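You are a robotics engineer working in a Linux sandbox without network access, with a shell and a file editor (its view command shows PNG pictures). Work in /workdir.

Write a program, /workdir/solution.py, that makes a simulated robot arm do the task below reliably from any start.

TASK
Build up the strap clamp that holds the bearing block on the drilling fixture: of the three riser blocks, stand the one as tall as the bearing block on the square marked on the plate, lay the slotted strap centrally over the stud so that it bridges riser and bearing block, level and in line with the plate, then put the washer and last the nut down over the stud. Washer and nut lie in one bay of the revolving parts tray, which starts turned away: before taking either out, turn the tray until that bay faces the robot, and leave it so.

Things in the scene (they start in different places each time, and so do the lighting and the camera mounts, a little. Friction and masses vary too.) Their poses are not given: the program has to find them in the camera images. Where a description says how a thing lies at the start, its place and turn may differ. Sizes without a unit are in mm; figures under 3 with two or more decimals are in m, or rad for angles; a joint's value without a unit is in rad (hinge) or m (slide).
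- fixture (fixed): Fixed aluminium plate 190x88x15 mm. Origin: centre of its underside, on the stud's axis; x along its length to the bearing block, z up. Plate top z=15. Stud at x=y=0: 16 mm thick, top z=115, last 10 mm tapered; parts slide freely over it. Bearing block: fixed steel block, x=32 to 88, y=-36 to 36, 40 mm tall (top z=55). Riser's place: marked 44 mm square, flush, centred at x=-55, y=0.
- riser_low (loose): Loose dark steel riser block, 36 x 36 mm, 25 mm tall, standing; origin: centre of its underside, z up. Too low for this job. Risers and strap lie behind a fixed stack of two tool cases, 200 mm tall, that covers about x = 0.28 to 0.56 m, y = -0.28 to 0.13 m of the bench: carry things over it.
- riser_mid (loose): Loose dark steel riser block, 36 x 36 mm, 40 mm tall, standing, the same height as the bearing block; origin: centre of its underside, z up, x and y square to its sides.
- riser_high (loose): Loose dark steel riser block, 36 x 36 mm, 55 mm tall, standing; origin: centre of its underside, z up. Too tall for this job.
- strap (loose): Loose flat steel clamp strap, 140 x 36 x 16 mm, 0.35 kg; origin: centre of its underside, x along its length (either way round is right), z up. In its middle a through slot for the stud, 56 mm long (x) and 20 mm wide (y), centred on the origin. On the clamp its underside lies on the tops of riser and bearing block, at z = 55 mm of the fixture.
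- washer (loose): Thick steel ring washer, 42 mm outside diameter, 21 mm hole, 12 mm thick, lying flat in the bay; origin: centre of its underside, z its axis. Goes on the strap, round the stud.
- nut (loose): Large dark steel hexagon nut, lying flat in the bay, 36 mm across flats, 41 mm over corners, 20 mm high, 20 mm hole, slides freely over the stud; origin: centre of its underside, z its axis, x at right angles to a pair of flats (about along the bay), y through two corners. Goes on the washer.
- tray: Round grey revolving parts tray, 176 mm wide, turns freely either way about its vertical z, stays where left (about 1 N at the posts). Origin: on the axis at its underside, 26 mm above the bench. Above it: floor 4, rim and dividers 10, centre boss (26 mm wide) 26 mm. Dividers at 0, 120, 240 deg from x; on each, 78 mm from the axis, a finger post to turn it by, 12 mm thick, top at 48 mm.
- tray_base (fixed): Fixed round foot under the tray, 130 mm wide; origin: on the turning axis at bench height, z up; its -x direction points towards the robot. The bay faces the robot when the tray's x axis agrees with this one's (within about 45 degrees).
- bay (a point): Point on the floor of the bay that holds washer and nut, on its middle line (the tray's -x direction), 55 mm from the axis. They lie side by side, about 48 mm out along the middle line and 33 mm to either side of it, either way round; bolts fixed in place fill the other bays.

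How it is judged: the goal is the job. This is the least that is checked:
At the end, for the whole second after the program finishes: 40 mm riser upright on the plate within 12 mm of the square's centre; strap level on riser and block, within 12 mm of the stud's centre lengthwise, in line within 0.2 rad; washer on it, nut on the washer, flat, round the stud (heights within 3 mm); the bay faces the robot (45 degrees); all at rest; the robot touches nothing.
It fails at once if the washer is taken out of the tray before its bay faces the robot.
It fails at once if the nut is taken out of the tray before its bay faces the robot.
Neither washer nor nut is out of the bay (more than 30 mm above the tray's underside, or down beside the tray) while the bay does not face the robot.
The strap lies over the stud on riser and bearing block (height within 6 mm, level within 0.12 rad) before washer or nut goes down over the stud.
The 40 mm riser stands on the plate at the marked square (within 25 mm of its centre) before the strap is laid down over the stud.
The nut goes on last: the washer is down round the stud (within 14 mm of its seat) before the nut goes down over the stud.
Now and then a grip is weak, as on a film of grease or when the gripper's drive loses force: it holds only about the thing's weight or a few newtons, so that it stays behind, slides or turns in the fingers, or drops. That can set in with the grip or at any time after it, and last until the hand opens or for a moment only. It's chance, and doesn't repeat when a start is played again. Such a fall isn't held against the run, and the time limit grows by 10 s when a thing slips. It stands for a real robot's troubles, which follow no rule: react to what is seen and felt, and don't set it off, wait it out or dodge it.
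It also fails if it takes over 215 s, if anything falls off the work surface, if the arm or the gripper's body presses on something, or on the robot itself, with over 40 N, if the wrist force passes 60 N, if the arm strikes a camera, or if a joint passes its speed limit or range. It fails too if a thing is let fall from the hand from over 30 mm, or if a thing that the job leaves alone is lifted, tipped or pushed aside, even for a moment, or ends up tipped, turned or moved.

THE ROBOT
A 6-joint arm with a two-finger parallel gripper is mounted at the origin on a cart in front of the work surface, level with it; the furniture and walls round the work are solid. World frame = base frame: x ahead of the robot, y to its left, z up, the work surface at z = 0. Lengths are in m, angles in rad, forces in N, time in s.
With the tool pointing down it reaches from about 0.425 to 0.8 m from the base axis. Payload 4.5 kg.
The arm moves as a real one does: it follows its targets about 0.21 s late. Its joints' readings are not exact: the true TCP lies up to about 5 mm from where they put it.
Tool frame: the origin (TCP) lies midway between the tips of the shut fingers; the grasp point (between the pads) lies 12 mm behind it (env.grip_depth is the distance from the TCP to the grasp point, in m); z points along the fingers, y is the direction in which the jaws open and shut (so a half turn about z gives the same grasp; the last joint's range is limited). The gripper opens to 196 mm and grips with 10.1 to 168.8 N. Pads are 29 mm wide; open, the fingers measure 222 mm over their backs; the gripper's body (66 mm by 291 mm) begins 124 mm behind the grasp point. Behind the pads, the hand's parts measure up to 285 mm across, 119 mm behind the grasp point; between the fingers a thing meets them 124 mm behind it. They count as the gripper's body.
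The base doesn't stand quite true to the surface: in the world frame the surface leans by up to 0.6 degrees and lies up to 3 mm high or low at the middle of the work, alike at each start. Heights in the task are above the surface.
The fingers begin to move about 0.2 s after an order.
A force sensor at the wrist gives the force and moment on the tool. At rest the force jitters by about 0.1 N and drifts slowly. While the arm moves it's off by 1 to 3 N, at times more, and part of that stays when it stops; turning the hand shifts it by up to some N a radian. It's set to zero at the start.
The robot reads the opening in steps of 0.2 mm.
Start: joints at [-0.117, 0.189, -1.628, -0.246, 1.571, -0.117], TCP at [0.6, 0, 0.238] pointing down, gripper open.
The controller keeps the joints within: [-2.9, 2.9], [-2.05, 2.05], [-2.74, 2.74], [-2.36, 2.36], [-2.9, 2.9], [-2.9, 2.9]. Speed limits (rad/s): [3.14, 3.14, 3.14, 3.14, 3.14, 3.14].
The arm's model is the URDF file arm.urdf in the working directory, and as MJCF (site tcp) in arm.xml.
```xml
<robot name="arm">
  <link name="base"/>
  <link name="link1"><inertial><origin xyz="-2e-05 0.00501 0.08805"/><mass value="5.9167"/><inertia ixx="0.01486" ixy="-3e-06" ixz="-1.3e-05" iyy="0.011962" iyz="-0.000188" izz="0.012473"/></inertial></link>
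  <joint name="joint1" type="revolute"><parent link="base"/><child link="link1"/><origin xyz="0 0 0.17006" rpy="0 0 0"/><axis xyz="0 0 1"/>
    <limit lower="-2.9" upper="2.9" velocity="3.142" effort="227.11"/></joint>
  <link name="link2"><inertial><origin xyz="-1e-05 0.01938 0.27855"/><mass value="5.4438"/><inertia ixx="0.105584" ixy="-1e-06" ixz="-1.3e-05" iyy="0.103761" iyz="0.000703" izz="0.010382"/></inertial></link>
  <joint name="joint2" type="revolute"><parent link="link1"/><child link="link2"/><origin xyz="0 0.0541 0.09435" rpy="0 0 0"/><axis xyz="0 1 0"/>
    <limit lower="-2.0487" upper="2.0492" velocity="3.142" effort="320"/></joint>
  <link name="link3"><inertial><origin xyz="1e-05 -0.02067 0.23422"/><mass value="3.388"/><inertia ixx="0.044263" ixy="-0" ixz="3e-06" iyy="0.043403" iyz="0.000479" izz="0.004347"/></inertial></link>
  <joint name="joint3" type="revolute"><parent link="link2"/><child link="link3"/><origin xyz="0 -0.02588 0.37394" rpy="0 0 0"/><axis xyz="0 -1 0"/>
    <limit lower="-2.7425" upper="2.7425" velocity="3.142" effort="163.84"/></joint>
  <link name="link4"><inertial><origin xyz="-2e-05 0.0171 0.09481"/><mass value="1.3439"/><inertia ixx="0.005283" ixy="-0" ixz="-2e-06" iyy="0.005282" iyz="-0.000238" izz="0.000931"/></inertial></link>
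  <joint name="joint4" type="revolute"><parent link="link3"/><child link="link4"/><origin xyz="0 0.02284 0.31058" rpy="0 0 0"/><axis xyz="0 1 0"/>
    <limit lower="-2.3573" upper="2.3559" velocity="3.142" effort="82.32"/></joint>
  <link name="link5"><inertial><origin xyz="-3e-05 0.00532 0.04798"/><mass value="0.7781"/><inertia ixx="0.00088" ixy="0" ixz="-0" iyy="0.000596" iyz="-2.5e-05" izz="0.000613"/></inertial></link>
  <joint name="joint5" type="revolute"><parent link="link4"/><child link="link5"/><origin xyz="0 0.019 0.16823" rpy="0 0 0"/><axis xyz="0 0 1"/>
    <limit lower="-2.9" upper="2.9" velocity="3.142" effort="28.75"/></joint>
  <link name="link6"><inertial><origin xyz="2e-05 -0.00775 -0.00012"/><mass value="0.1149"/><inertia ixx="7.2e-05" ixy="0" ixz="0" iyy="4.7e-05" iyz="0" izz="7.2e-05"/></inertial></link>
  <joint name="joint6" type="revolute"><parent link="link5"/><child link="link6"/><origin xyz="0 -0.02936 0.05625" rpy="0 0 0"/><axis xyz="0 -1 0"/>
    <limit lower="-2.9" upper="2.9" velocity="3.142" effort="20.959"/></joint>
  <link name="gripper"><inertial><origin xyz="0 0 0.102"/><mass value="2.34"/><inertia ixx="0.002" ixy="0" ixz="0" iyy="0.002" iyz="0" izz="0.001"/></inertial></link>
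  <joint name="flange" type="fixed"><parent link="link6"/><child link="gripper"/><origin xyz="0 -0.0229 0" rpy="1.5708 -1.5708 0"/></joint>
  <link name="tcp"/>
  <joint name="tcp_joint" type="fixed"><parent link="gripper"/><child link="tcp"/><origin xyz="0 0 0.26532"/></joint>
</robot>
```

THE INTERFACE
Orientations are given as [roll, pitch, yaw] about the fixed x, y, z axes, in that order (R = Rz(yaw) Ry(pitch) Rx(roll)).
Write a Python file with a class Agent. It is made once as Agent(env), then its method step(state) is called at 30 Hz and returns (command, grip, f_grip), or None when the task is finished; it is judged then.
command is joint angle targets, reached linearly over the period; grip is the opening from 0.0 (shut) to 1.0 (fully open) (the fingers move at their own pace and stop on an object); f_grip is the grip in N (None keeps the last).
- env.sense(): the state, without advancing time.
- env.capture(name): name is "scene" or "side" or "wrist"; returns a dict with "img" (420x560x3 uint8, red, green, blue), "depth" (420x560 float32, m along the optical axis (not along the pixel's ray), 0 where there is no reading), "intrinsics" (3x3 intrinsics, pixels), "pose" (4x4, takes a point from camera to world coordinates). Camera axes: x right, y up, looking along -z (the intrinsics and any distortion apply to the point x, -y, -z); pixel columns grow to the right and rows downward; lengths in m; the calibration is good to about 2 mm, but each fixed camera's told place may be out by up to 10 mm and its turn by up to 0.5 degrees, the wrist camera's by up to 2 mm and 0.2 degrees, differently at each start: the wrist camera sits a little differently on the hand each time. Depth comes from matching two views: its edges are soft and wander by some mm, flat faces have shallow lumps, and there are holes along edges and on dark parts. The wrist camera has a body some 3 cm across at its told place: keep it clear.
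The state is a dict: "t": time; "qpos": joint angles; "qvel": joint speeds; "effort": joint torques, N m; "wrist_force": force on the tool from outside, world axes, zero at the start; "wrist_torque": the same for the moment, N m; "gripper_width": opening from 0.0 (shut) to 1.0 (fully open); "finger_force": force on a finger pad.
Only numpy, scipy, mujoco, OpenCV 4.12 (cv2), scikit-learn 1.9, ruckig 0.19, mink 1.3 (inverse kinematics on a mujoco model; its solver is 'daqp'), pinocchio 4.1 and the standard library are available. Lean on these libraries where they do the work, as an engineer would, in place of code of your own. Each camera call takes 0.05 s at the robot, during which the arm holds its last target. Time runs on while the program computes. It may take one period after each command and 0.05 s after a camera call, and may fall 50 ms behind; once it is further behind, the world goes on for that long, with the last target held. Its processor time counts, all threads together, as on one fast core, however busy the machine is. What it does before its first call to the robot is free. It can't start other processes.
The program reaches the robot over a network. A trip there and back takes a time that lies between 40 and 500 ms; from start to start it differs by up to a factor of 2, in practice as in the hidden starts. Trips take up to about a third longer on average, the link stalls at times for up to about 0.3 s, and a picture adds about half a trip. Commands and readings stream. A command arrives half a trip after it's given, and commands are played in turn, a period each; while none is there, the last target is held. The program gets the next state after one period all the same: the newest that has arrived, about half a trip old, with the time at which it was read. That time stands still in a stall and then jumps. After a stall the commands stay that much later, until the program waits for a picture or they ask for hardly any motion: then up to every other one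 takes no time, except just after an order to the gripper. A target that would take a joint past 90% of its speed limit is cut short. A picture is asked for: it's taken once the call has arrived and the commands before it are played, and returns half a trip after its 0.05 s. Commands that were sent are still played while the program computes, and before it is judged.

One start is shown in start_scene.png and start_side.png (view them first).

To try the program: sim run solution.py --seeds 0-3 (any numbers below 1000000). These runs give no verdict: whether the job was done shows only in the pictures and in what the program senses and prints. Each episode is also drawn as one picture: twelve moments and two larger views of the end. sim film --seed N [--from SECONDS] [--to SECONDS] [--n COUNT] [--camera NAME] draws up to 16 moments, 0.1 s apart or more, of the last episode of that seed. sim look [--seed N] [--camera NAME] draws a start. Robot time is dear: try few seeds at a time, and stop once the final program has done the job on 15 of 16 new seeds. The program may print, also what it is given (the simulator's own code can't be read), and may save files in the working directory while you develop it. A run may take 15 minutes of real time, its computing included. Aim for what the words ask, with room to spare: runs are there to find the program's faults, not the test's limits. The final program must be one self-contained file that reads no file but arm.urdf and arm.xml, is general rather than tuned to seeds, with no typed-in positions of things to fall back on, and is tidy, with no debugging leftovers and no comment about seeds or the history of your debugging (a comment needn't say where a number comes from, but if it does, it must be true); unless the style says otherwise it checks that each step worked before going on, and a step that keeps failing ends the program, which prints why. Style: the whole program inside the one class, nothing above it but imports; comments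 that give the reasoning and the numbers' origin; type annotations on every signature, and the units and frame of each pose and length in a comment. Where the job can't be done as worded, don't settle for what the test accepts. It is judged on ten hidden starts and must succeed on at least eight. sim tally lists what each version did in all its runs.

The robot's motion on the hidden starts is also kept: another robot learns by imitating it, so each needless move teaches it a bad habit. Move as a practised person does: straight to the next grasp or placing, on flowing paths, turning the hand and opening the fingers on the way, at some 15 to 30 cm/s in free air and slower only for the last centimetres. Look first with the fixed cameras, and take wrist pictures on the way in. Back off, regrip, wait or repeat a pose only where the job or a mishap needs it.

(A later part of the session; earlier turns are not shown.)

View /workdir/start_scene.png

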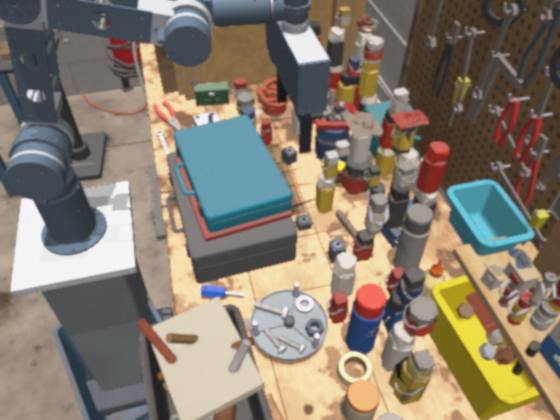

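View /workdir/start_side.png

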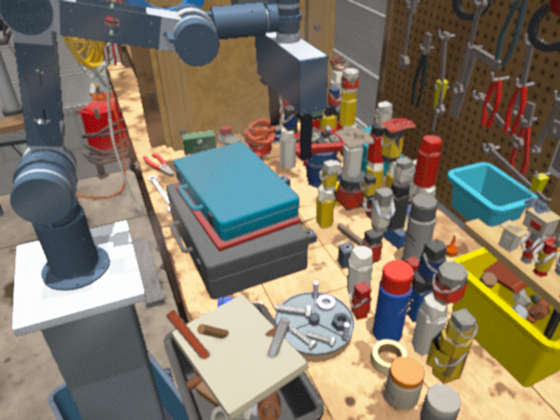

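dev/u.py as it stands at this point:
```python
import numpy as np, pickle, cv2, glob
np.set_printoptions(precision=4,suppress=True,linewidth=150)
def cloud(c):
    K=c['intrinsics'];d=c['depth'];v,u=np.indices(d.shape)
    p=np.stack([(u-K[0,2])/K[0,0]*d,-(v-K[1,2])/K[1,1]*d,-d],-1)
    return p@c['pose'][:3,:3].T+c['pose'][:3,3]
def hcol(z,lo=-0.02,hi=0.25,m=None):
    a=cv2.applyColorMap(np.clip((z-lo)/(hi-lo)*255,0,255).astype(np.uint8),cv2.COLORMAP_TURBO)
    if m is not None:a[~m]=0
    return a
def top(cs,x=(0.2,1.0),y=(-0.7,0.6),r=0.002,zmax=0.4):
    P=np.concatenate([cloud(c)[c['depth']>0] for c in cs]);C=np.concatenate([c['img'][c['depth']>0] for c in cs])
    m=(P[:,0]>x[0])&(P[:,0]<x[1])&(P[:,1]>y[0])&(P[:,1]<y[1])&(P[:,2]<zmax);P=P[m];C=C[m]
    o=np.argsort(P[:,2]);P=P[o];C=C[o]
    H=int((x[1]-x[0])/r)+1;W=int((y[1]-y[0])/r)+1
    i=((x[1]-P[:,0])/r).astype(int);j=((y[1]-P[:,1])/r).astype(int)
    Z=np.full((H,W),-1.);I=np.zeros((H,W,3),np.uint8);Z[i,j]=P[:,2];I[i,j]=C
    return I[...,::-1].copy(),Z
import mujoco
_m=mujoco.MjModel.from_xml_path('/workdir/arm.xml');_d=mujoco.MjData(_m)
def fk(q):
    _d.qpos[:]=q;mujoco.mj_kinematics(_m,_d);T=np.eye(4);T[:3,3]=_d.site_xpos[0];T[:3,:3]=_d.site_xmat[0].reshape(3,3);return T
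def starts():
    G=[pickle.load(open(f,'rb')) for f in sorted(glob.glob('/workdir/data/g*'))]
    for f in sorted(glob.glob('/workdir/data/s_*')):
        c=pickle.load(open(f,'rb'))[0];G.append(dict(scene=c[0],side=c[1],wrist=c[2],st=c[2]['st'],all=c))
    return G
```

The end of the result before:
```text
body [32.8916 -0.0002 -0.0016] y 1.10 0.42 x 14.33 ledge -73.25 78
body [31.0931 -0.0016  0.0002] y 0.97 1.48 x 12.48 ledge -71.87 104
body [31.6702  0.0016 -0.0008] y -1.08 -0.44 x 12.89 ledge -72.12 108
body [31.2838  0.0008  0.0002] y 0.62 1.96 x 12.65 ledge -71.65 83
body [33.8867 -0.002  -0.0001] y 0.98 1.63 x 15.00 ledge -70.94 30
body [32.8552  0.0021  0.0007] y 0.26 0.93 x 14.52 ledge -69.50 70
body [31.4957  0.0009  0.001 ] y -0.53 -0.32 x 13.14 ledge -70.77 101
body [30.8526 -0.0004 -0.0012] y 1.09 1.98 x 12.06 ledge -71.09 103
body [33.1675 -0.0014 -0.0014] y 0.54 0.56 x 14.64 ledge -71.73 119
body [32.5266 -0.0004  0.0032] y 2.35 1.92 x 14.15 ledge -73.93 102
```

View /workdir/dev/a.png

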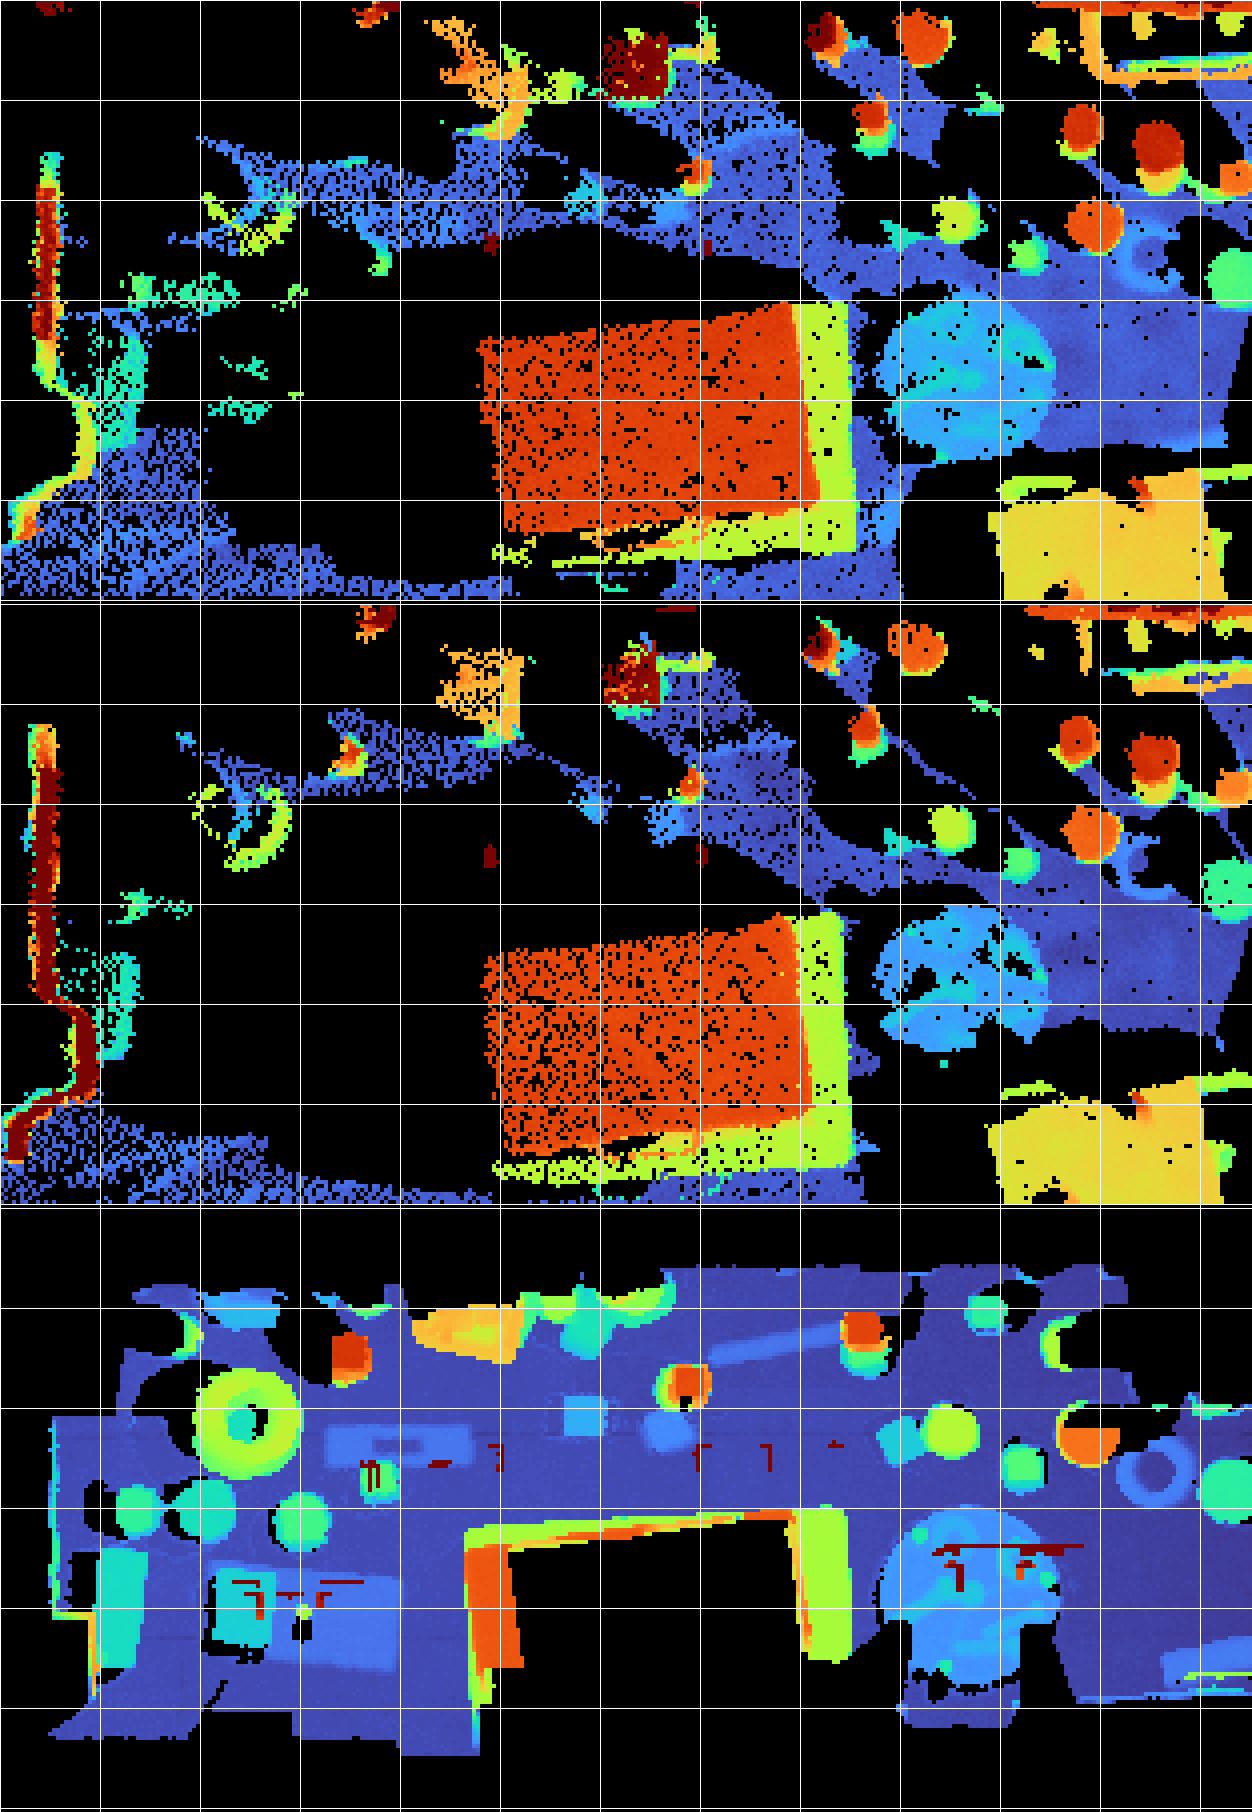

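```bash
cd /workdir/dev; cat > v5.py <<'E'
from u import *
G=starts()
# link 4 radius as seen by the fixed cameras
for g in G[6:8]:
  for c in g['all'][-2:]+[g['scene'],g['side']]:
    T=fk(c['st']['qpos']);a=_d.xpos[_m.body('link4').id].copy();b=_d.xpos[_m.body('link6').id].copy();e=_d.xpos[_m.body('link5').id].copy()
    ax=_d.xmat[_m.body('link5').id].reshape(3,3)[:,2];o=e-ax*0.16823
    P=cloud(c)[c['depth']>0]-o;s=P@ax;side=np.cross([0,0,1],ax);l=P@side
    out=[]
    for s0 in np.arange(-.06,.28,.03):
        k=(abs(s-s0)<.01)&(abs(l)<.12)&(abs(P[:,2])<.085)
        if k.sum()>10: out.append('%.0f:[%.0f %.0f|%.0f %.0f]'%(s0*1e3,*np.percentile(P[k,2],[2,98])*1e3,*np.percentile(l[k],[2,98])*1e3))
    print(c['name'],' '.join(out))
  print(o-T[:3,3],ax)
for g in G[6:]:
    c=[c for c in g['all'] if c['name']=='wrist'][3];P=cloud(c)[c['depth']>0]
    for x in (.40,.45,.5):
        k=(abs(P[:,0]-x)<.005)&(P[:,1]<.2)
        print(x,[ '%.0f:%.0f'%(y*1e3,1e3*np.percentile(P[k&(abs(P[:,1]-y)<.001),2],80)) for y in np.arange(.10,.14,.004) if (k&(abs(P[:,1]-y)<.001)).any()])
E
python v5.py
```

```text
Traceback (most recent call last):
  File "/workdir/dev/v5.py", line 6, in <module>
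    T=fk(c['st']['qpos']);a=_d.xpos[_m.body('link4').id].copy();b=_d.xpos[_m.body('link6').id].copy();e=_d.xpos[_m.body('link5').id].copy()
                            ^^
NameError: name '_d' is not defined. Did you mean: 'id'?
```

```bash
cd /workdir/dev; sed -i '1a from u import _d,_m' v5.py; python v5.py
```

```text
scene -60:[16 83|-109 -28] -30:[33 72|-116 12] 0:[-1 58|-118 18] 30:[-18 49|-118 8] 60:[-31 44|-30 39] 90:[-20 45|-31 23] 120:[-14 45|-29 28] 150:[-77 45|-29 26] 180:[-80 69|-27 12] 210:[-76 76|-34 25] 240:[-73 76|-61 21] 270:[-78 -42|-96 5]
side -60:[-22 82|-112 -26] -30:[-6 65|-112 11] 0:[-44 54|-117 22] 30:[-21 43|-118 3] 60:[-18 39|-30 15] 90:[-13 39|-32 24] 120:[-81 39|-29 57] 150:[-81 38|-30 33] 180:[-80 65|-28 20] 210:[-79 71|-41 17] 240:[-78 71|-69 27] 270:[-83 -45|-97 -3]
scene -60:[-3 60|-108 -74] -30:[-20 54|-118 -62] 0:[-45 57|-119 -68] 30:[-32 52|-117 -49] 60:[-15 31|-31 -3] 90:[-31 30|-30 20] 120:[-17 29|-32 -8] 150:[-24 28|-32 12] 180:[-83 26|-29 89] 210:[-82 20|-116 -1] 240:[-42 20|-115 -8] 270:[-70 -40|-120 24]
side -60:[-11 56|-112 -68] -30:[-33 51|-118 -51] 0:[-46 53|-120 -62] 30:[-43 42|-118 -3] 60:[-14 38|-48 4] 90:[-34 37|-29 36] 120:[-21 37|-28 -4] 150:[-30 36|-30 27] 180:[-83 32|-23 112] 210:[-80 33|-117 -0] 240:[-48 33|-117 7] 270:[-78 -45|-120 57]
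[-0.2224  0.0261  0.318 ] [ 0.9932 -0.1167 -0.0017]
scene -60:[20 74|-108 -37] -30:[24 61|-116 2] 0:[-31 49|-118 16] 30:[-27 38|-118 -2] 60:[-24 34|-43 20] 90:[-21 32|-43 17] 120:[-8 35|-43 14] 150:[-68 36|-45 12] 180:[-78 61|-39 -3] 210:[-74 66|-49 18] 240:[-67 66|-75 7] 270:[-79 -49|-108 -15]
side -60:[29 85|-106 -30] -30:[39 74|-115 -20] 0:[-41 56|-118 16] 30:[-22 51|-117 5] 60:[-21 43|-69 46] 90:[-20 43|-38 27] 120:[-80 44|-35 59] 150:[-80 43|-37 36] 180:[-79 63|-32 17] 210:[-79 74|-37 21] 240:[-75 77|-65 20] 270:[-82 -37|-96 2]
scene -60:[-12 47|-116 7] -30:[23 44|-117 2] 0:[35 48|-118 -17] 30:[-45 35|-117 4] 60:[-25 33|-41 -12] 90:[-42 32|-40 11] 120:[-43 31|-41 9] 150:[-29 31|-44 -10] 180:[-83 29|-68 50] 210:[-54 33|-114 -23] 240:[-59 22|-116 13]
side -60:[-8 60|-112 -17] -30:[-50 51|-118 16] 0:[45 55|-117 9] 30:[-26 48|-118 62] 60:[-19 39|-51 17] 90:[-21 40|-38 21] 120:[-17 42|-40 19] 150:[-22 41|-37 7] 180:[-84 49|-33 103] 210:[-80 55|-117 -8] 240:[-42 54|-116 -6] 270:[-74 21|-120 79]
[-0.2224  0.0261  0.3179] [ 0.9932 -0.1167 -0.0016]
0.4 ['100:198', '104:198', '108:198', '112:198', '116:197', '120:190', '124:116', '128:99', '132:1', '136:1', '140:1']
0.45 ['100:198', '104:198', '108:198', '112:198', '116:198', '120:197', '124:196', '128:184', '132:106', '136:0', '140:0']
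0.5 ['100:198', '104:198', '108:197', '112:198', '116:197', '120:198', '124:197', '128:196', '132:187', '136:0', '140:0']
0.4 ['100:197', '104:198', '108:198', '112:197', '116:195', '120:174', '124:102', '128:172', '132:-1', '136:-1', '140:-1']
0.45 ['100:197', '104:197', '108:197', '112:197', '116:197', '120:196', '124:188', '128:104', '132:-2', '136:-1', '140:-1']
0.5 ['100:197', '104:197', '108:197', '112:197', '116:197', '120:196', '124:195', '128:187', '132:101', '136:-2', '140:-2']
0.4 ['100:200', '104:200', '108:200', '112:200', '116:198', '120:189', '124:115', '128:97', '132:3', '136:2', '140:2']
0.45 ['100:200', '104:200', '108:200', '112:200', '116:200', '120:199', '124:194', '128:94', '132:1', '136:1', '140:2']
0.5 ['100:199', '104:200', '108:199', '112:200', '116:199', '120:199', '124:199', '128:198', '132:182', '136:1', '140:2']
0.4 ['100:202', '104:202', '108:202', '112:201', '116:199', '120:189', '124:88', '128:4', '132:4', '136:4', '140:4']
0.45 ['100:201', '104:201', '108:201', '112:201', '116:201', '120:199', '124:190', '128:101', '132:3', '136:3', '140:4']
0.5 ['100:201', '104:201', '108:201', '112:201', '116:201', '120:201', '124:199', '128:195', '132:192', '136:3', '140:4']
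```

```bash
cd /workdir; cat > solution.py <<'E'
import itertools
from dataclasses import dataclass
from typing import Any, Callable, Generator, Iterator, Optional

import cv2
import mink
import mujoco
import numpy as np
import ruckig
from scipy.ndimage import gaussian_filter1d
from scipy.optimize import least_squares
from scipy.spatial import ConvexHull, cKDTree
from scipy.spatial.transform import Rotation


class Agent:
    """Builds up the strap clamp: riser, strap, tray turn, washer, nut.

    Lengths are in m, angles in rad, forces in N. A pose is a 4x4 matrix that takes points from
    a thing's own frame to the world (base) frame, unless its comment names another. Loose parts
    have their origin at their centre here; fixture and tray keep the frames of the task text.
    The job is one generator that yields a command each period.
    """

    Steps = Generator[tuple, None, Any]

    class Mishap(Exception):
        """A step went wrong and may be tried again."""

    class GiveUp(Exception):
        """The job cannot go on."""

    @dataclass
    class View:
        """One picture with its points."""
        image: np.ndarray    # rows x columns x RGB
        depth: np.ndarray    # m along the optical axis; 0 for no reading and on the hand
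        lens: np.ndarray     # 3x3 intrinsics, pixels
        camera: np.ndarray   # camera pose, world
        points: np.ndarray   # rows x columns x 3, m, world
        steep: np.ndarray    # pixels on a wall or an edge
        bench: np.ndarray    # bench plane z = [x, y, 1] @ bench, m, world

    @dataclass
    class Grasp:
        """A way of taking hold of a part."""
        tool: np.ndarray     # tool pose, world
        width: float         # the part's size between the pads, m
        opening: float       # gap between the pads on the way in, m
        room: float          # least clearance as a share of the wanted one, at most 1

    PERIOD = 1 / 30
    # Sizes from the task text: x, y, z in the part's frame.
    SIZE = {"riser": np.array([0.036, 0.036, 0.040]), "strap": np.array([0.140, 0.036, 0.016]),
            "washer": np.array([0.042, 0.042, 0.012]), "nut": np.array([0.036, 0.0416, 0.020])}
    # Where each part's centre belongs, fixture frame: its seat's height plus half its own.
    SEAT = {"riser": (-0.055, 0.0, 0.035), "strap": (0.0, 0.0, 0.063),
            "washer": (0.0, 0.0, 0.077), "nut": (0.0, 0.0, 0.093)}
    STUD_TOP = 0.115                     # z, fixture frame
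    TRAY_BASE, TRAY_RIM = 0.026, 0.010   # underside above the bench; rim's z, tray frame
    POST_RADIUS, POST_TOP = 0.078, 0.048  # tray frame
    FULL_OPENING, FINGER = 0.196, 0.013  # FINGER: thickness, (222 - 196) / 2 mm
    # Pads hold about twice the grip by friction: ample for the 4 N riser, yet a part that
    # meets the stud slides in the fingers before the wrist feels 60 N.
    GRIP = 18.0
    POST_GRIP = 10.1                     # the lightest, so that the post can turn in the fingers
    SPEED, CREEP = 0.28, 0.05            # m/s in free air and near things
    TURN_ARM = 0.17                      # m of path that a radian of turning counts for
    # The logged joints close on a target with a time constant of about 0.16 s; aiming nearly
    # that far ahead keeps the hand on its path and lets it settle at once.
    LEAD = 0.14
    TRIES = 5
    # Maps of the bench: corner (x, y; world), cell size and number of cells.
    MAP_CORNER, CELL, MAP_SHAPE = np.array([0.0, -0.8]), 0.005, (220, 320)
    DOWN = np.diag([1.0, -1.0, -1.0])    # tool pointing down, camera on the far side

    def __init__(self, env: Any) -> None:
        self.env = env
        model = mujoco.MjModel.from_xml_path("arm.xml")
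        self.arm = mink.Configuration(model)
        self.reach_task = mink.FrameTask("tcp", "site", 1.0, 0.3)
        self.joint_range = model.jnt_range.copy()
        self.skin = {name: self.sample_skin(name) for name in self.SIZE}
        self.state: dict = {}
        self.joints = np.zeros(6)            # last joint targets
        self.tool = np.eye(4)                # where the tool was last sent, world
        self.opening, self.grip = self.FULL_OPENING, self.GRIP
        self.mount = np.eye(4)               # wrist camera as told, tool frame
        self.mount_error = np.zeros(3)       # true place less told place, m, tool frame
        self.bench = np.zeros(3)             # plane z = [x, y, 1] @ bench, world
        self.obstacles = np.zeros((0, 3))    # points that stand above the bench, world
        self.seen = np.zeros(self.MAP_SHAPE, bool)
        self.poses: dict[str, np.ndarray] = {}   # last known pose of each thing, world
        self.held: Optional[str] = None
        self.in_hand = np.eye(4)             # the held part's pose, tool frame
        self.held_width = 0.0
        self.job = self.run()

    def step(self, state: dict) -> Optional[tuple]:
        self.state = state
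        return next(self.job, None)

    def report(self, text: str) -> None:
        print(f"{self.state['t']:6.1f} s  {text}")

    # ------------------------------------------------------------------ the job

    def run(self) -> Steps:
        try:
            self.survey()
            for name in self.SIZE:
                yield from self.install(name)
            self.report("the clamp is built")
        except self.GiveUp as reason:
            self.report(f"giving up: {reason}")
        yield from self.settle()

    def install(self, name: str) -> Steps:
        """Fetch a part and seat it; after a mishap, go on from wherever it is seen to be."""
        for _ in range(self.TRIES):
            try:
                if self.held is None:
                    yield from self.fetch(name)
                if self.held is not None:
                    yield from self.seat(name)
                self.report(f"{name} is in place")
                return
            except self.Mishap as mishap:
                self.report(f"{name}: {mishap}")
        raise self.GiveUp(f"the {name} was not in place after {self.TRIES} tries")

    def fetch(self, name: str) -> Steps:
        """End with the part in the hand, unless it turns out to lie in its place already."""
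        if name in ("washer", "nut") and name not in self.poses:
            yield from self.turn_tray()
        view = yield from self.approach(name)
        if self.is_seated(name):
            return
        if self.in_tray(name):
            self.measure_tray(view)
            if abs(self.tray_error()) > 0.3:
                yield from self.turn_tray()
                yield from self.approach(name)
        grasp = self.plan_grasp(name)
        if grasp.room <= 0:
            raise self.Mishap("there is no room for the hand")
        yield from self.take(name, grasp)

    def approach(self, name: str) -> Steps:
        """Go to the head of the way down to a part and measure the part from there."""
        for _ in range(3):
            if name not in self.poses:
                yield from self.search(name)
            grasp = self.plan_grasp(name)
            yield from self.travel(self.above(grasp.tool, 0.09, grasp.opening), grasp.opening)
            view = self.look()
            expected = self.poses.pop(name)
            found = self.find(name, view, expected)
            if found is None:
                self.seen[:] = False
                self.mark_seen(view)
                self.poses["lost"] = expected
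                continue
            self.poses[name] = found
            if np.linalg.norm(found[:2, 3] - expected[:2, 3]) < 0.05:
                return view
        raise self.Mishap("it is not where it was seen")

    def take(self, name: str, grasp: Grasp) -> Steps:
        """Go down to the part, shut the fingers, and check that they hold its width."""
        yield from self.travel(grasp.tool, grasp.opening, into=-grasp.tool[:3, 2], guard=12.0)
        if self.off_by(grasp.tool) > 0.004:
            raise self.Mishap("the hand met something on the way down")
        yield from self.lighten()
        yield from self.shut(self.GRIP)
        if abs(self.width() - grasp.width) > 0.005:
            yield from self.release(grasp.opening)
            raise self.Mishap("the fingers did not close on it squarely")
        self.held, self.held_width = name, self.width()
        self.in_hand = np.linalg.inv(self.tool) @ self.poses[name]
        self.in_hand[1, 3] = 0.0    # the fingers centre what they grip
        self.forget(name, self.poses[name])

    def seat(self, name: str) -> Steps:
        """Carry the held part to the fixture, lower it onto its seat, let go and check it."""
        if "fixture" not in self.poses:
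            yield from self.search("fixture")
        else:
            yield from self.travel(self.over_seat(name))
            self.check_hand(self.look())
        goal, up = self.plan_seat(name, self.in_hand)[0], self.poses["fixture"][:3, 2]
        # The whole stretch on the stud is taken slowly.
        slow = 0.015 if name == "riser" else self.stud_depth(name) + 0.008
        yield from self.travel(goal, into=up, slow=slow, guard=10.0)
        if self.off_by(goal) > 0.004:
            yield from self.travel(self.over_seat(name), out=up)
            self.measure_fixture(self.look())
            raise self.Mishap("it caught on the way down")
        yield from self.put_down(name)
        self.measure_fixture(view := self.look())
        found = self.find(name, view, self.poses[name])
        if found is not None:
            self.poses[name] = found
        if found is None or not self.is_seated(name):
            raise self.Mishap("it did not come to rest in its place")

    def put_down(self, name: str) -> Steps:
        """Let go of the part where it is and draw the hand back to where it can see it."""
        yield from self.settle()
        self.poses[name] = self.tool @ self.in_hand
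        self.held = None
        yield from self.release(self.held_width + 0.014)
        yield from self.travel(self.above(self.tool, 0.11, self.opening))

    def lose(self) -> None:
        """Note that the held part has left the hand: it should lie below where that was felt."""
        pose = self.forward(self.state["qpos"]) @ self.in_hand
        half = self.SIZE[self.held][2] / 2
        ground = self.height_map()[self.cells(pose[:3, 3])]
        pose[2, 3] = min(pose[2, 3], ground + half)
        self.poses[self.held], self.held = pose, None

    def check_hand(self, view: View) -> None:
        """Measure how the held part really sits in the fingers."""
        tool = self.tool_in(view)
        found = self.find(self.held, view, tool @ self.in_hand, gripped=True)
        if found is None:
            self.report(f"{self.held} is not made out in the hand; going by the grasp")
            return
        seen = np.linalg.inv(tool) @ found
        if self.angle(seen[:3, 2], self.in_hand[:3, 2]) < 0.03:
            seen[:3, :3] = self.swing(seen[:3, 2], self.in_hand[:3, 2]) @ seen[:3, :3]
        self.in_hand = seen

    def is_seated(self, name: str) -> bool:
        """Whether the part lies in its place, to about half of what the task allows."""
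        if "fixture" not in self.poses:
            return False
        local = np.linalg.inv(self.poses["fixture"]) @ self.poses[name]
        off = local[:3, 3] - self.SEAT[name]
        in_line = name != "strap" or abs(local[1, 0]) < 0.1
        return bool(np.hypot(off[0], off[1]) < 0.007 and abs(off[2]) < 0.0025 and in_line
                    and local[2, 2] > np.cos(0.08))

    def stud_depth(self, name: str) -> float:
        """How far the part travels down the stud, m."""
        return self.STUD_TOP - self.SEAT[name][2] + self.SIZE[name][2] / 2

    def over_seat(self, name: str) -> np.ndarray:
        """Tool pose (world) with the held part 25 mm above the stud's top, over its seat."""
        return self.above(self.plan_seat(name, self.in_hand)[0], self.stud_depth(name) + 0.025,
                          self.held_width, self.poses["fixture"][:3, 2])

    # ------------------------------------------------------------------ the tray

    def turn_tray(self) -> Steps:
        """Crank the tray round by a finger post until the bay faces the robot."""
        if "tray" not in self.poses:
            raise self.GiveUp("the fixed cameras do not show the tray")
        opening = 0.026
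        yield from self.travel(self.viewpoint(self.poses["tray"][:2, 3]), opening)
        self.measure_tray(self.look(), find_bay=True)
        if abs(self.tray_error()) < 0.15:
            return
        arc, turn = self.plan_turn(opening)
        start = self.to_pose(arc[0])
        yield from self.travel(start, opening, into=-start[:3, 2], guard=12.0)
        if self.off_by(start) > 0.004:
            raise self.Mishap("the hand met something on the way to the post")
        yield from self.shut(self.POST_GRIP)
        finished = yield from self.follow(arc, speed=0.15, guard=35.0)
        yield from self.release(opening)
        # The next picture, taken on the way to the part, checks the turn.
        tray = self.poses["tray"]
        moved = tray @ self.frame(self.yaw(turn)) @ np.linalg.inv(tray)
        for name in ("tray", "washer", "nut"):
            if name == "tray" or self.in_tray(name):
                self.poses[name] = moved @ self.poses[name]
        self.obstacles[self.on_tray()] = self.apply(moved, self.obstacles[self.on_tray()])
        self.report(f"tray turned by {np.degrees(turn):.0f} degrees" if finished
                    else "the tray resisted")

    def tray_error(self) -> float:
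        """The turn that would point the bay (the tray's -x) at the robot's base, rad."""
        tray = self.poses["tray"]
        return self.wrap(np.arctan2(tray[1, 3], tray[0, 3]) - np.arctan2(tray[1, 0], tray[0, 0]))

    def in_tray(self, name: str) -> bool:
        if name not in self.poses or "tray" not in self.poses:
            return False
        return bool(np.linalg.norm(self.poses[name][:3, 3] - self.poses["tray"][:3, 3]) < 0.088)

    def on_tray(self) -> np.ndarray:
        """Which obstacle points belong to the tray and its load (a bolt overhangs the rim)."""
        local = self.apply(np.linalg.inv(self.poses["tray"]), self.obstacles)
        radius = np.hypot(local[:, 0], local[:, 1])
        return (radius < np.where(local[:, 2] < 0.03, 0.096, 0.088)) & (local[:, 2] < 0.055)

    def plan_turn(self, opening: float) -> tuple[np.ndarray, float]:
        """Choose post, direction and hand yaw. Returns the arc (rows as to_row) and the turn."""
        tray, error = self.poses["tray"], self.tray_error()
        points = self.nearby(self.obstacles[~self.on_tray()], tray[:3, 3], 0.3)
        facing = np.arctan2(tray[1, 3], tray[0, 3])

        def arc(post: float, turn: float, first: float, last: float, count: int) -> np.ndarray:
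            # Fingertips 12 mm below the post's top pass 10 mm above everything else on the tray.
            share = np.linspace(0, 1, count)
            local = np.column_stack([self.POST_RADIUS * np.cos(post + turn * share),
                                     self.POST_RADIUS * np.sin(post + turn * share),
                                     np.full(count, self.POST_TOP - 0.012)])
            return np.column_stack([self.apply(tray, local), np.zeros((count, 2)),
                                    first + (last - first) * share])

        now = self.to_row(self.tool)[5]
        options = []
        for post, turn, first, twist in itertools.product(
                np.radians([0, 120, 240]), (error, error - np.copysign(2 * np.pi, error)),
                facing + np.radians(np.arange(-120, 121, 15)), (0.0, 0.6, 1.2)):
            last = first + np.copysign(twist, turn)
            if abs(last - facing) < 2.3:
                cost = 0.1 * abs(turn) + 0.04 * (abs(first - now) + twist)
                options.append((cost, (post, turn, first, last)))

        def room(option: tuple) -> float:
            least = 1.0
            for row in arc(*option, 9)[[0, 8, 4, 2, 6, 1, 3, 5, 7]]:
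                least = min(least, self.room(self.to_pose(row), opening, points))
                if least < 0.2:
                    break
            return least

        best, least = self.choose(options, room)
        if least <= 0:
            raise self.Mishap("there is no room to turn the tray")
        return arc(*best, 120), best[1]

    # ------------------------------------------------------------------ grasps and placings

    def choose(self, options: list, room: Callable[[Any], float]) -> tuple[Any, float]:
        """Of (cost, option) pairs, the option with the most room less cost, and its room.

        Room is at most 1, so the search can stop once the costs alone rule out the rest.
        """
        best, best_room, best_score = None, -np.inf, -np.inf
        for cost, option in sorted(options, key=lambda pair: pair[0]):
            if 1 - cost <= best_score:
                break
            free = room(option)
            if free - cost > best_score:
                best, best_room, best_score = option, free, free - cost
        return best, best_room

    def jaw_lines(self, name: str) -> list[tuple[np.ndarray, float]]:
        """Directions (part frame) along which the part can be gripped, with its width (m)."""
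        if name in ("riser", "strap"):
            return list(zip(np.eye(3), self.SIZE[name]))
        angles = np.radians(np.arange(0, 180, 15 if name == "washer" else 60))
        return ([(self.yaw(angle)[:, 0], self.SIZE[name][0]) for angle in angles]
                + [(np.eye(3)[2], self.SIZE[name][2])])

    def plan_grasp(self, name: str) -> Grasp:
        """The most direct grasp that leaves the hand room, both here and at the fixture.

        The hand may lean about the jaws' line, which flat pads allow: that swings its long
        body away from the cases and bottles that hem in the parts.
        """
        part, size = self.poses[name], self.SIZE[name]
        centre, up = part[:3, 3], self.normal(self.bench)
        axis = np.argmax(np.abs(up @ part[:3, :3]))
        face = part[:3, axis] * np.sign(up @ part[:3, axis])
        floor = centre @ up - np.abs(up @ part[:3, :3]) @ size / 2   # along up
        lowest = floor + 0.003
        if self.in_tray(name):
            # Fingers are wider than the gaps in the bay: they must stay above rim and dividers.
            floor = self.poses["tray"][:3, 3] @ up + self.TRAY_RIM
            lowest = floor + 0.0012
        points = self.nearby(self.obstacles, centre, 0.4)
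        points = points[(self.distance(name, self.apply(np.linalg.inv(part), points)) > 0.005)
                        & (points @ up > floor + 0.003)]
        on_stud = name != "riser" and "fixture" in self.poses and np.linalg.norm(
            centre[:2] - self.poses["fixture"][:2, 3]) < 0.025
        leans = [0.0] if on_stud else np.radians([0, 6, -6, 12, -12, 20, -20, 28, -28])
        rises = {"riser": (0.012, 0.020), "strap": (0.0, 0.003, 0.006)}.get(name, (0.0, 0.004))
        now = self.to_row(self.tool)[5]
        options = []
        for (line, width), side, lean, rise, gap in itertools.product(
                self.jaw_lines(name), (1, -1), leans, rises, (0.007, 0.004)):
            jaw = side * part[:3, :3] @ line
            if abs(jaw @ face) > 0.5:
                continue
            ahead = -face * np.cos(lean) + np.cross(jaw, face) * np.sin(lean)
            rotation = np.column_stack([np.cross(jaw, ahead), jaw, ahead])
            # The lowest fingertip corner, not the TCP, has to clear the floor.
            dip = np.abs(up @ rotation[:, :2]) @ [0.0145, width / 2 + gap + self.FINGER]
            depth = min((centre @ up - lowest - rise - dip) / -(ahead @ up), 0.02)
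            if depth + size[axis] / 2 < 0.003:
                continue
            tool = self.frame(rotation, centre + ahead * depth)
            row = self.to_row(tool)
            if self.wrist_allows(row):
                cost = (0.9 * abs(lean) + 0.07 * abs(row[5] - now) + 12 * (rise - rises[0])
                        + 25 * (0.007 - gap))
                options.append((cost, self.Grasp(tool, width, width + 2 * gap, 0.0)))

        def room(grasp: Agent.Grasp) -> float:
            free = self.room(grasp.tool, grasp.opening, points)
            if free > 0 and name == "strap" and "fixture" in self.poses:
                # A strap gripped too deeply brings the hand's body down on the cases later.
                free -= 40 * self.plan_seat(name, np.linalg.inv(grasp.tool) @ part)[1]
            return free

        grasp, free = self.choose(options, room)
        if grasp is None:
            raise self.Mishap("it lies so that it cannot be gripped")
        grasp.room = free
        return grasp

    def plan_seat(self, name: str, in_hand: np.ndarray) -> tuple[np.ndarray, float]:
        """Tool pose (world) that seats a part held at in_hand (tool frame).

        If the hand's body would touch the cases, the part is let go a few mm early; that
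        height (m) is returned too.
        """
        fixture = self.poses["fixture"]
        seat = fixture @ self.frame(np.eye(3), self.SEAT[name])
        points = self.nearby(self.obstacles, seat[:3, 3], 0.4)
        points = points[points[:, 2] > fixture[2, 3] + self.STUD_TOP + 0.005]
        step = {"riser": 90, "strap": 180}.get(name, 15)
        now = self.to_row(self.tool)[5]
        options = []
        for turn, early in itertools.product(np.radians(np.arange(0, 360, step)),
                                             (0.0, 0.002, 0.004, 0.006, 0.009, 0.012)):
            tool = seat @ self.frame(self.yaw(turn), (0, 0, early)) @ np.linalg.inv(in_hand)
            row = self.to_row(tool)
            if self.wrist_allows(row):
                options.append((0.07 * abs(row[5] - now) + 40 * early, (tool, early)))
        # Close above the cases' flat top a small gap will do: heights are measured well.
        wanted = 0.004 if name == "strap" else 0.015
        best, free = self.choose(options, lambda option: self.room(
            option[0], self.held_width + 0.014 if self.held else 0.154, points, wanted))
        if free <= 0 and self.held:
            raise self.GiveUp(f"there is no room for the hand to seat the {name}")
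        return best if free > 0 else (self.tool, 0.02)

    def wrist_allows(self, row: np.ndarray) -> bool:
        """Whether the last joint, about azimuth less yaw, stays 0.3 rad inside its range."""
        return bool(abs(row[5] - np.arctan2(row[1], row[0])) < self.joint_range[5, 1] - 0.3)

    # ------------------------------------------------------------------ clearance

    def room(self, tool: np.ndarray, opening: float, points: np.ndarray,
             wanted: float = 0.015) -> float:
        """Clearance of the hand at a pose, and on its way there along the fingers, from points
        (world), as a share of what is wanted: 4 mm at the fingers, `wanted` (m) further up."""
        local = (points - tool[:3, 3]) @ tool[:3, :3]
        x, y, z = np.abs(local[:, 0]), np.abs(local[:, 1]), local[:, 2]
        close = (x < 0.05) & (y < 0.165) & (z < 0.005)
        x, y, z = x[close], y[close], z[close]
        half = self.FINGER / 2
        # Task text: pads 29 mm wide; carriages from 119 and the 66 x 291 mm body from 124 mm
        # behind the grasp point, which is 11.5 mm behind the TCP.
        fingers = self.corner(x - 0.0145, np.abs(y - opening / 2 - half) - half, z)
        carriages = self.corner(x - 0.033, y - opening / 2 - 0.0445, z + 0.1305)
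        body = self.corner(x - 0.033, y - 0.1455, z + 0.1355)
        least = min(fingers.min(initial=1) / 0.004, np.minimum(carriages, body).min(initial=1) / wanted)
        balls, radii = self.upper_parts(tool)
        high = points[points[:, 2] > (balls[:, 2] - radii).min() - 0.02]
        if len(high):
            gaps = np.linalg.norm(high[:, None] - balls, axis=2) - radii
            least = min(least, gaps.min() / 0.02)
        return float(min(least, 1.0))

    def upper_parts(self, tool: np.ndarray) -> tuple[np.ndarray, np.ndarray]:
        """Balls (centres, world; radii) round the camera, the wrist link and joint 4's housing.

        By the URDF the wrist link runs 224 mm, square to the tool, 318 mm behind the TCP; the
        radii and the housing's overhang are as the fixed cameras show them.
        """
        wrist = tool[:3, 3] - 0.318 * tool[:3, 2]
        across = np.array([wrist[1], -wrist[0], 0.0]) / np.hypot(wrist[0], wrist[1])
        back = np.cross(tool[:3, 2], across)
        back *= -np.sign(back[:2] @ wrist[:2]) / np.linalg.norm(back)
        balls = [self.apply(tool, self.mount[:3, 3]), wrist + 0.12 * back, wrist + 0.224 * back,
                 wrist + 0.224 * back + 0.08 * across]
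        return np.array(balls), np.array([0.02, 0.04, 0.058, 0.058])

    def height_map(self) -> np.ndarray:
        """The highest known z (world) in each map cell, the bench's where nothing stands."""
        x, y = np.indices(self.MAP_SHAPE) * self.CELL + self.MAP_CORNER[:, None, None]
        heights = self.bench[0] * x + self.bench[1] * y + self.bench[2]
        np.maximum.at(heights, self.cells(self.obstacles), self.obstacles[:, 2])
        return heights.astype(np.float32)

    def cells(self, points: np.ndarray) -> tuple[np.ndarray, np.ndarray]:
        """Map indices of points (world)."""
        index = np.round((points[..., :2] - self.MAP_CORNER) / self.CELL).astype(int)
        index = np.clip(index, 0, np.array(self.MAP_SHAPE) - 1)
        return index[..., 0], index[..., 1]

    def shortfall(self, rows: np.ndarray, opening: float) -> np.ndarray:
        """For tool poses (rows as to_row), how much higher (m) each must be for hand and load
        to pass 25 mm above all that stands within 20 mm of them."""
        heights = cv2.dilate(self.height_map(), cv2.getStructuringElement(cv2.MORPH_ELLIPSE, (9, 9)))
        tip = max(opening, self.width()) / 2 + self.FINGER
        outline = [*itertools.product((-0.0145, 0.0145), np.linspace(-tip, tip, 9), (0, -0.05, -0.1)),
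                   *itertools.product((-0.033, 0, 0.033), np.linspace(-0.1455, 0.1455, 13), (-0.1355,))]
        outline = np.array(outline)      # the hand's underside, tool frame
        if self.held:
            load = np.array(list(itertools.product(np.linspace(-0.5, 0.5, 7), (-0.5, 0.5), (-0.5, 0.5))))
            outline = np.vstack([outline, self.apply(self.in_hand, load * self.SIZE[self.held])])
        rotations = self.to_rotation(rows)
        points = outline @ rotations.transpose(0, 2, 1) + rows[:, None, :3]
        return (heights[self.cells(points)] + 0.025 - points[..., 2]).max(axis=1)

    def column(self, row: np.ndarray, out: np.ndarray, opening: float, least: float,
               slack: float = 0.0) -> np.ndarray:
        """The first pose (row) at least `least` (m) from `row` along `out` (world) at which the
        hand is in free air, give or take `slack` (m)."""
        rows = row + np.outer(np.arange(least, 0.35, 0.005), [*out, 0, 0, 0])
        free = self.shortfall(rows, opening) <= slack
        return rows[np.argmax(free) if free.any() else -1]

    def above(self, tool: np.ndarray, least: float, opening: float,
              out: Optional[np.ndarray] = None) -> np.ndarray:
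        """Tool pose (world) in free air, drawn back along the fingers or along `out`."""
        out = -tool[:3, 2] if out is None else out
        return self.to_pose(self.column(self.to_row(tool), out, opening, least))

    def viewpoint(self, place: np.ndarray) -> np.ndarray:
        """Tool pose (world) from which the wrist camera sees round a place (x, y; world).

        The fingers hide what lies behind the TCP, so the hand stops 30 mm short.
        """
        azimuth = np.arctan2(place[1], place[0])
        yaw = np.clip(self.to_row(self.tool)[5], azimuth - 1.2, azimuth + 1.2)
        tool = self.frame(self.yaw(yaw) @ self.DOWN, [*place, 0.0])
        tool[:3, 3] -= 0.03 * tool[:3, 0]
        tool[:2, 3] *= np.clip(radius := np.hypot(*tool[:2, 3]), 0.44, 0.76) / radius
        return self.above(tool, 0.2, self.opening)

    # ------------------------------------------------------------------ motion

    def travel(self, goal: np.ndarray, opening: Optional[float] = None,
               into: Optional[np.ndarray] = None, out: Optional[np.ndarray] = None,
               slow: float = 0.015, guard: float = 20.0) -> Steps:
        """Move the tool to a pose on one rounded path: out of a tight place, over whatever is
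        in the way and, if `into` is given, down to the goal against that direction (world),
        the last `slow` metres slowly. Stops early if the wrist feels more than `guard`."""
        start, end = self.to_row(self.tool), self.to_row(goal)
        gap = self.held_width if self.held else self.opening if opening is None else opening
        out = -self.tool[:3, 2] if out is None else out
        line = out if into is None else into
        offset = start[:3] - end[:3]
        height = offset @ line
        if (np.linalg.norm(offset - height * line) < 0.012 and abs(height) > 0.02
                and np.linalg.norm(start[3:] - end[3:]) < 0.1):
            # Already on the line: only blend in the last picture's correction.
            joint = end + max(height - 0.025, 0.5 * height) * np.array([*line, 0, 0, 0])
            corners, free_from = np.array([start, joint, end]), 0.0
        else:
            first = self.column(start, out, gap, 0.02 if self.held else 0.0, slack=0.01)
            last = end if into is None else self.column(end, into, gap, slow + 0.015)
            corners = np.vstack([start, self.arch(first, last, gap), end])
            free_from = np.linalg.norm(first[:3] - start[:3])
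        path = self.round_off(corners)
        yield from self.follow(path, slow=0.0 if into is None else slow, guard=guard,
                               opening=None if self.held else gap, open_from=free_from)

    def arch(self, first: np.ndarray, last: np.ndarray, opening: float) -> np.ndarray:
        """The lowest path without dips (rows) between two poses in free air."""
        share = np.linspace(0, 1, 61)
        rows = first + np.outer(share, last - first)
        radius = np.hypot(rows[:, 0], rows[:, 1])
        inner = min(0.44, radius[0], radius[-1])    # the arm cannot work closer to its base
        rows[:, :2] *= (np.maximum(radius, inner) / radius)[:, None]
        short = self.shortfall(rows, opening)
        short -= max(short[0], 0) * (1 - share) + max(short[-1], 0) * share
        needed = rows[:, 2] + np.maximum(short, 0)
        hull = ConvexHull(np.vstack([np.column_stack([share, needed]), [[0, -1], [1, -1]]]))
        top = np.sort(hull.vertices[hull.vertices < len(share)])
        rows[:, 2] = np.interp(share, share[top], needed[top])
        return rows

    def lengths(self, rows: np.ndarray) -> np.ndarray:
        """Distance along a path (m) at each of its rows, turning included."""
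        steps = np.diff(rows, axis=0) * np.repeat([1.0, self.TURN_ARM], 3)
        return np.concatenate([[0.0], np.cumsum(np.linalg.norm(steps, axis=1) + 1e-9)])

    def round_off(self, corners: np.ndarray) -> np.ndarray:
        """Round a path's corners, keeping its ends. Blurring over 22 mm cuts a right angle by
        12 mm, well inside the margins of shortfall()."""
        along = self.lengths(corners)
        even = np.linspace(0, along[-1], max(int(along[-1] / 0.002), 1) + 1)
        rows = np.column_stack([np.interp(even, along, values) for values in corners.T])
        padded = np.pad(rows, ((50, 50), (0, 0)), mode="reflect", reflect_type="odd")
        return gaussian_filter1d(padded, 11, axis=0)[50:-50]

    def follow(self, path: np.ndarray, speed: float = SPEED, slow: float = 0.0, guard: float = 20.0,
               opening: Optional[float] = None, open_from: float = 0.0) -> Steps:
        """Run along a path (rows), setting the fingers once `open_from` (m) is behind.

        Brakes and returns False if the wrist force changes by more than `guard`; brakes and
        raises Mishap if the held part is lost.
        """
        along = self.lengths(path)

        def pose_at(distance: float) -> np.ndarray:
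            return self.to_pose(np.array([np.interp(distance, along, v) for v in path.T]))

        timer = ruckig.Ruckig(1, self.PERIOD)
        plan, now = ruckig.InputParameter(1), ruckig.OutputParameter(1)
        plan.current_position, plan.target_position = [0.0], [along[-1]]
        plan.max_velocity, plan.max_acceleration, plan.max_jerk = [speed], [0.8], [5.0]
        rest_force = self.state["wrist_force"].copy()
        bumped = lost = False
        result = ruckig.Result.Working
        while result == ruckig.Result.Working:
            result = timer.update(plan, now)
            now.pass_to_input(plan)
            distance, pace = now.new_position[0], now.new_velocity[0]
            braking = pace ** 2 / 1.6 + 0.12 * pace
            if slow and pace > self.CREEP and along[-1] - distance < slow + braking:
                plan.max_velocity = [self.CREEP]
            if opening is not None and distance >= open_from:
                self.opening = opening
            self.tool = pose_at(distance)
            self.joints = self.inverse(pose_at(distance + self.LEAD * pace))
            yield self.command()
            if self.held and self.width() < self.held_width - 0.006:
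                self.lose()
                lost = True
            bumped |= np.linalg.norm(self.state["wrist_force"] - rest_force) > guard
            if bumped or lost:
                plan.control_interface = ruckig.ControlInterface.Velocity
                plan.max_acceleration, plan.max_jerk = [2.0], [20.0]
        if lost:
            self.opening = self.held_width + 0.014
            raise self.Mishap("it slipped from the fingers")
        self.rest_force = rest_force
        return not bumped

    def command(self) -> tuple[np.ndarray, float, float]:
        return self.joints.copy(), self.opening / self.FULL_OPENING, self.grip

    def wait(self, done: Callable[[], bool], limit: float) -> Steps:
        """Hold still until done() or for `limit` seconds."""
        for _ in range(round(limit / self.PERIOD)):
            if done():
                return
            yield self.command()

    def settle(self) -> Steps:
        """Let the readings catch up with the last target."""
        yield from self.wait(lambda: np.linalg.norm(
            self.forward(self.state["qpos"])[:3, 3] - self.tool[:3, 3]) < 0.001, 0.8)

    def lighten(self) -> Steps:
        """If the fingertips have come to rest on something, lift them just off it."""
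        yield from self.settle()
        for _ in range(3):
            if self.state["wrist_force"][2] - self.rest_force[2] < 4.0:
                return
            self.tool[2, 3] += 0.001
            self.joints = self.inverse(self.tool)
            yield from self.wait(lambda: False, 0.5)

    def shut(self, grip: float) -> Steps:
        """Close the fingers until they stand still on something."""
        before = self.width()
        self.opening, self.grip = 0.0, grip
        widths: list[tuple[float, float]] = []

        def closed() -> bool:
            widths.append((self.state["t"], self.width()))
            earlier = [width for t, width in widths if t < self.state["t"] - 0.09]
            return (bool(earlier) and earlier[-1] - self.width() < 0.0005
                    and self.width() < before - 0.001)

        yield from self.wait(closed, 2.0)

    def release(self, opening: float) -> Steps:
        self.opening = min(opening, self.FULL_OPENING)
        yield from self.wait(lambda: self.width() > self.opening - 0.006, 2.0)

    def width(self) -> float:
        """The gap between the pads, m."""
        return self.state["gripper_width"] * self.FULL_OPENING

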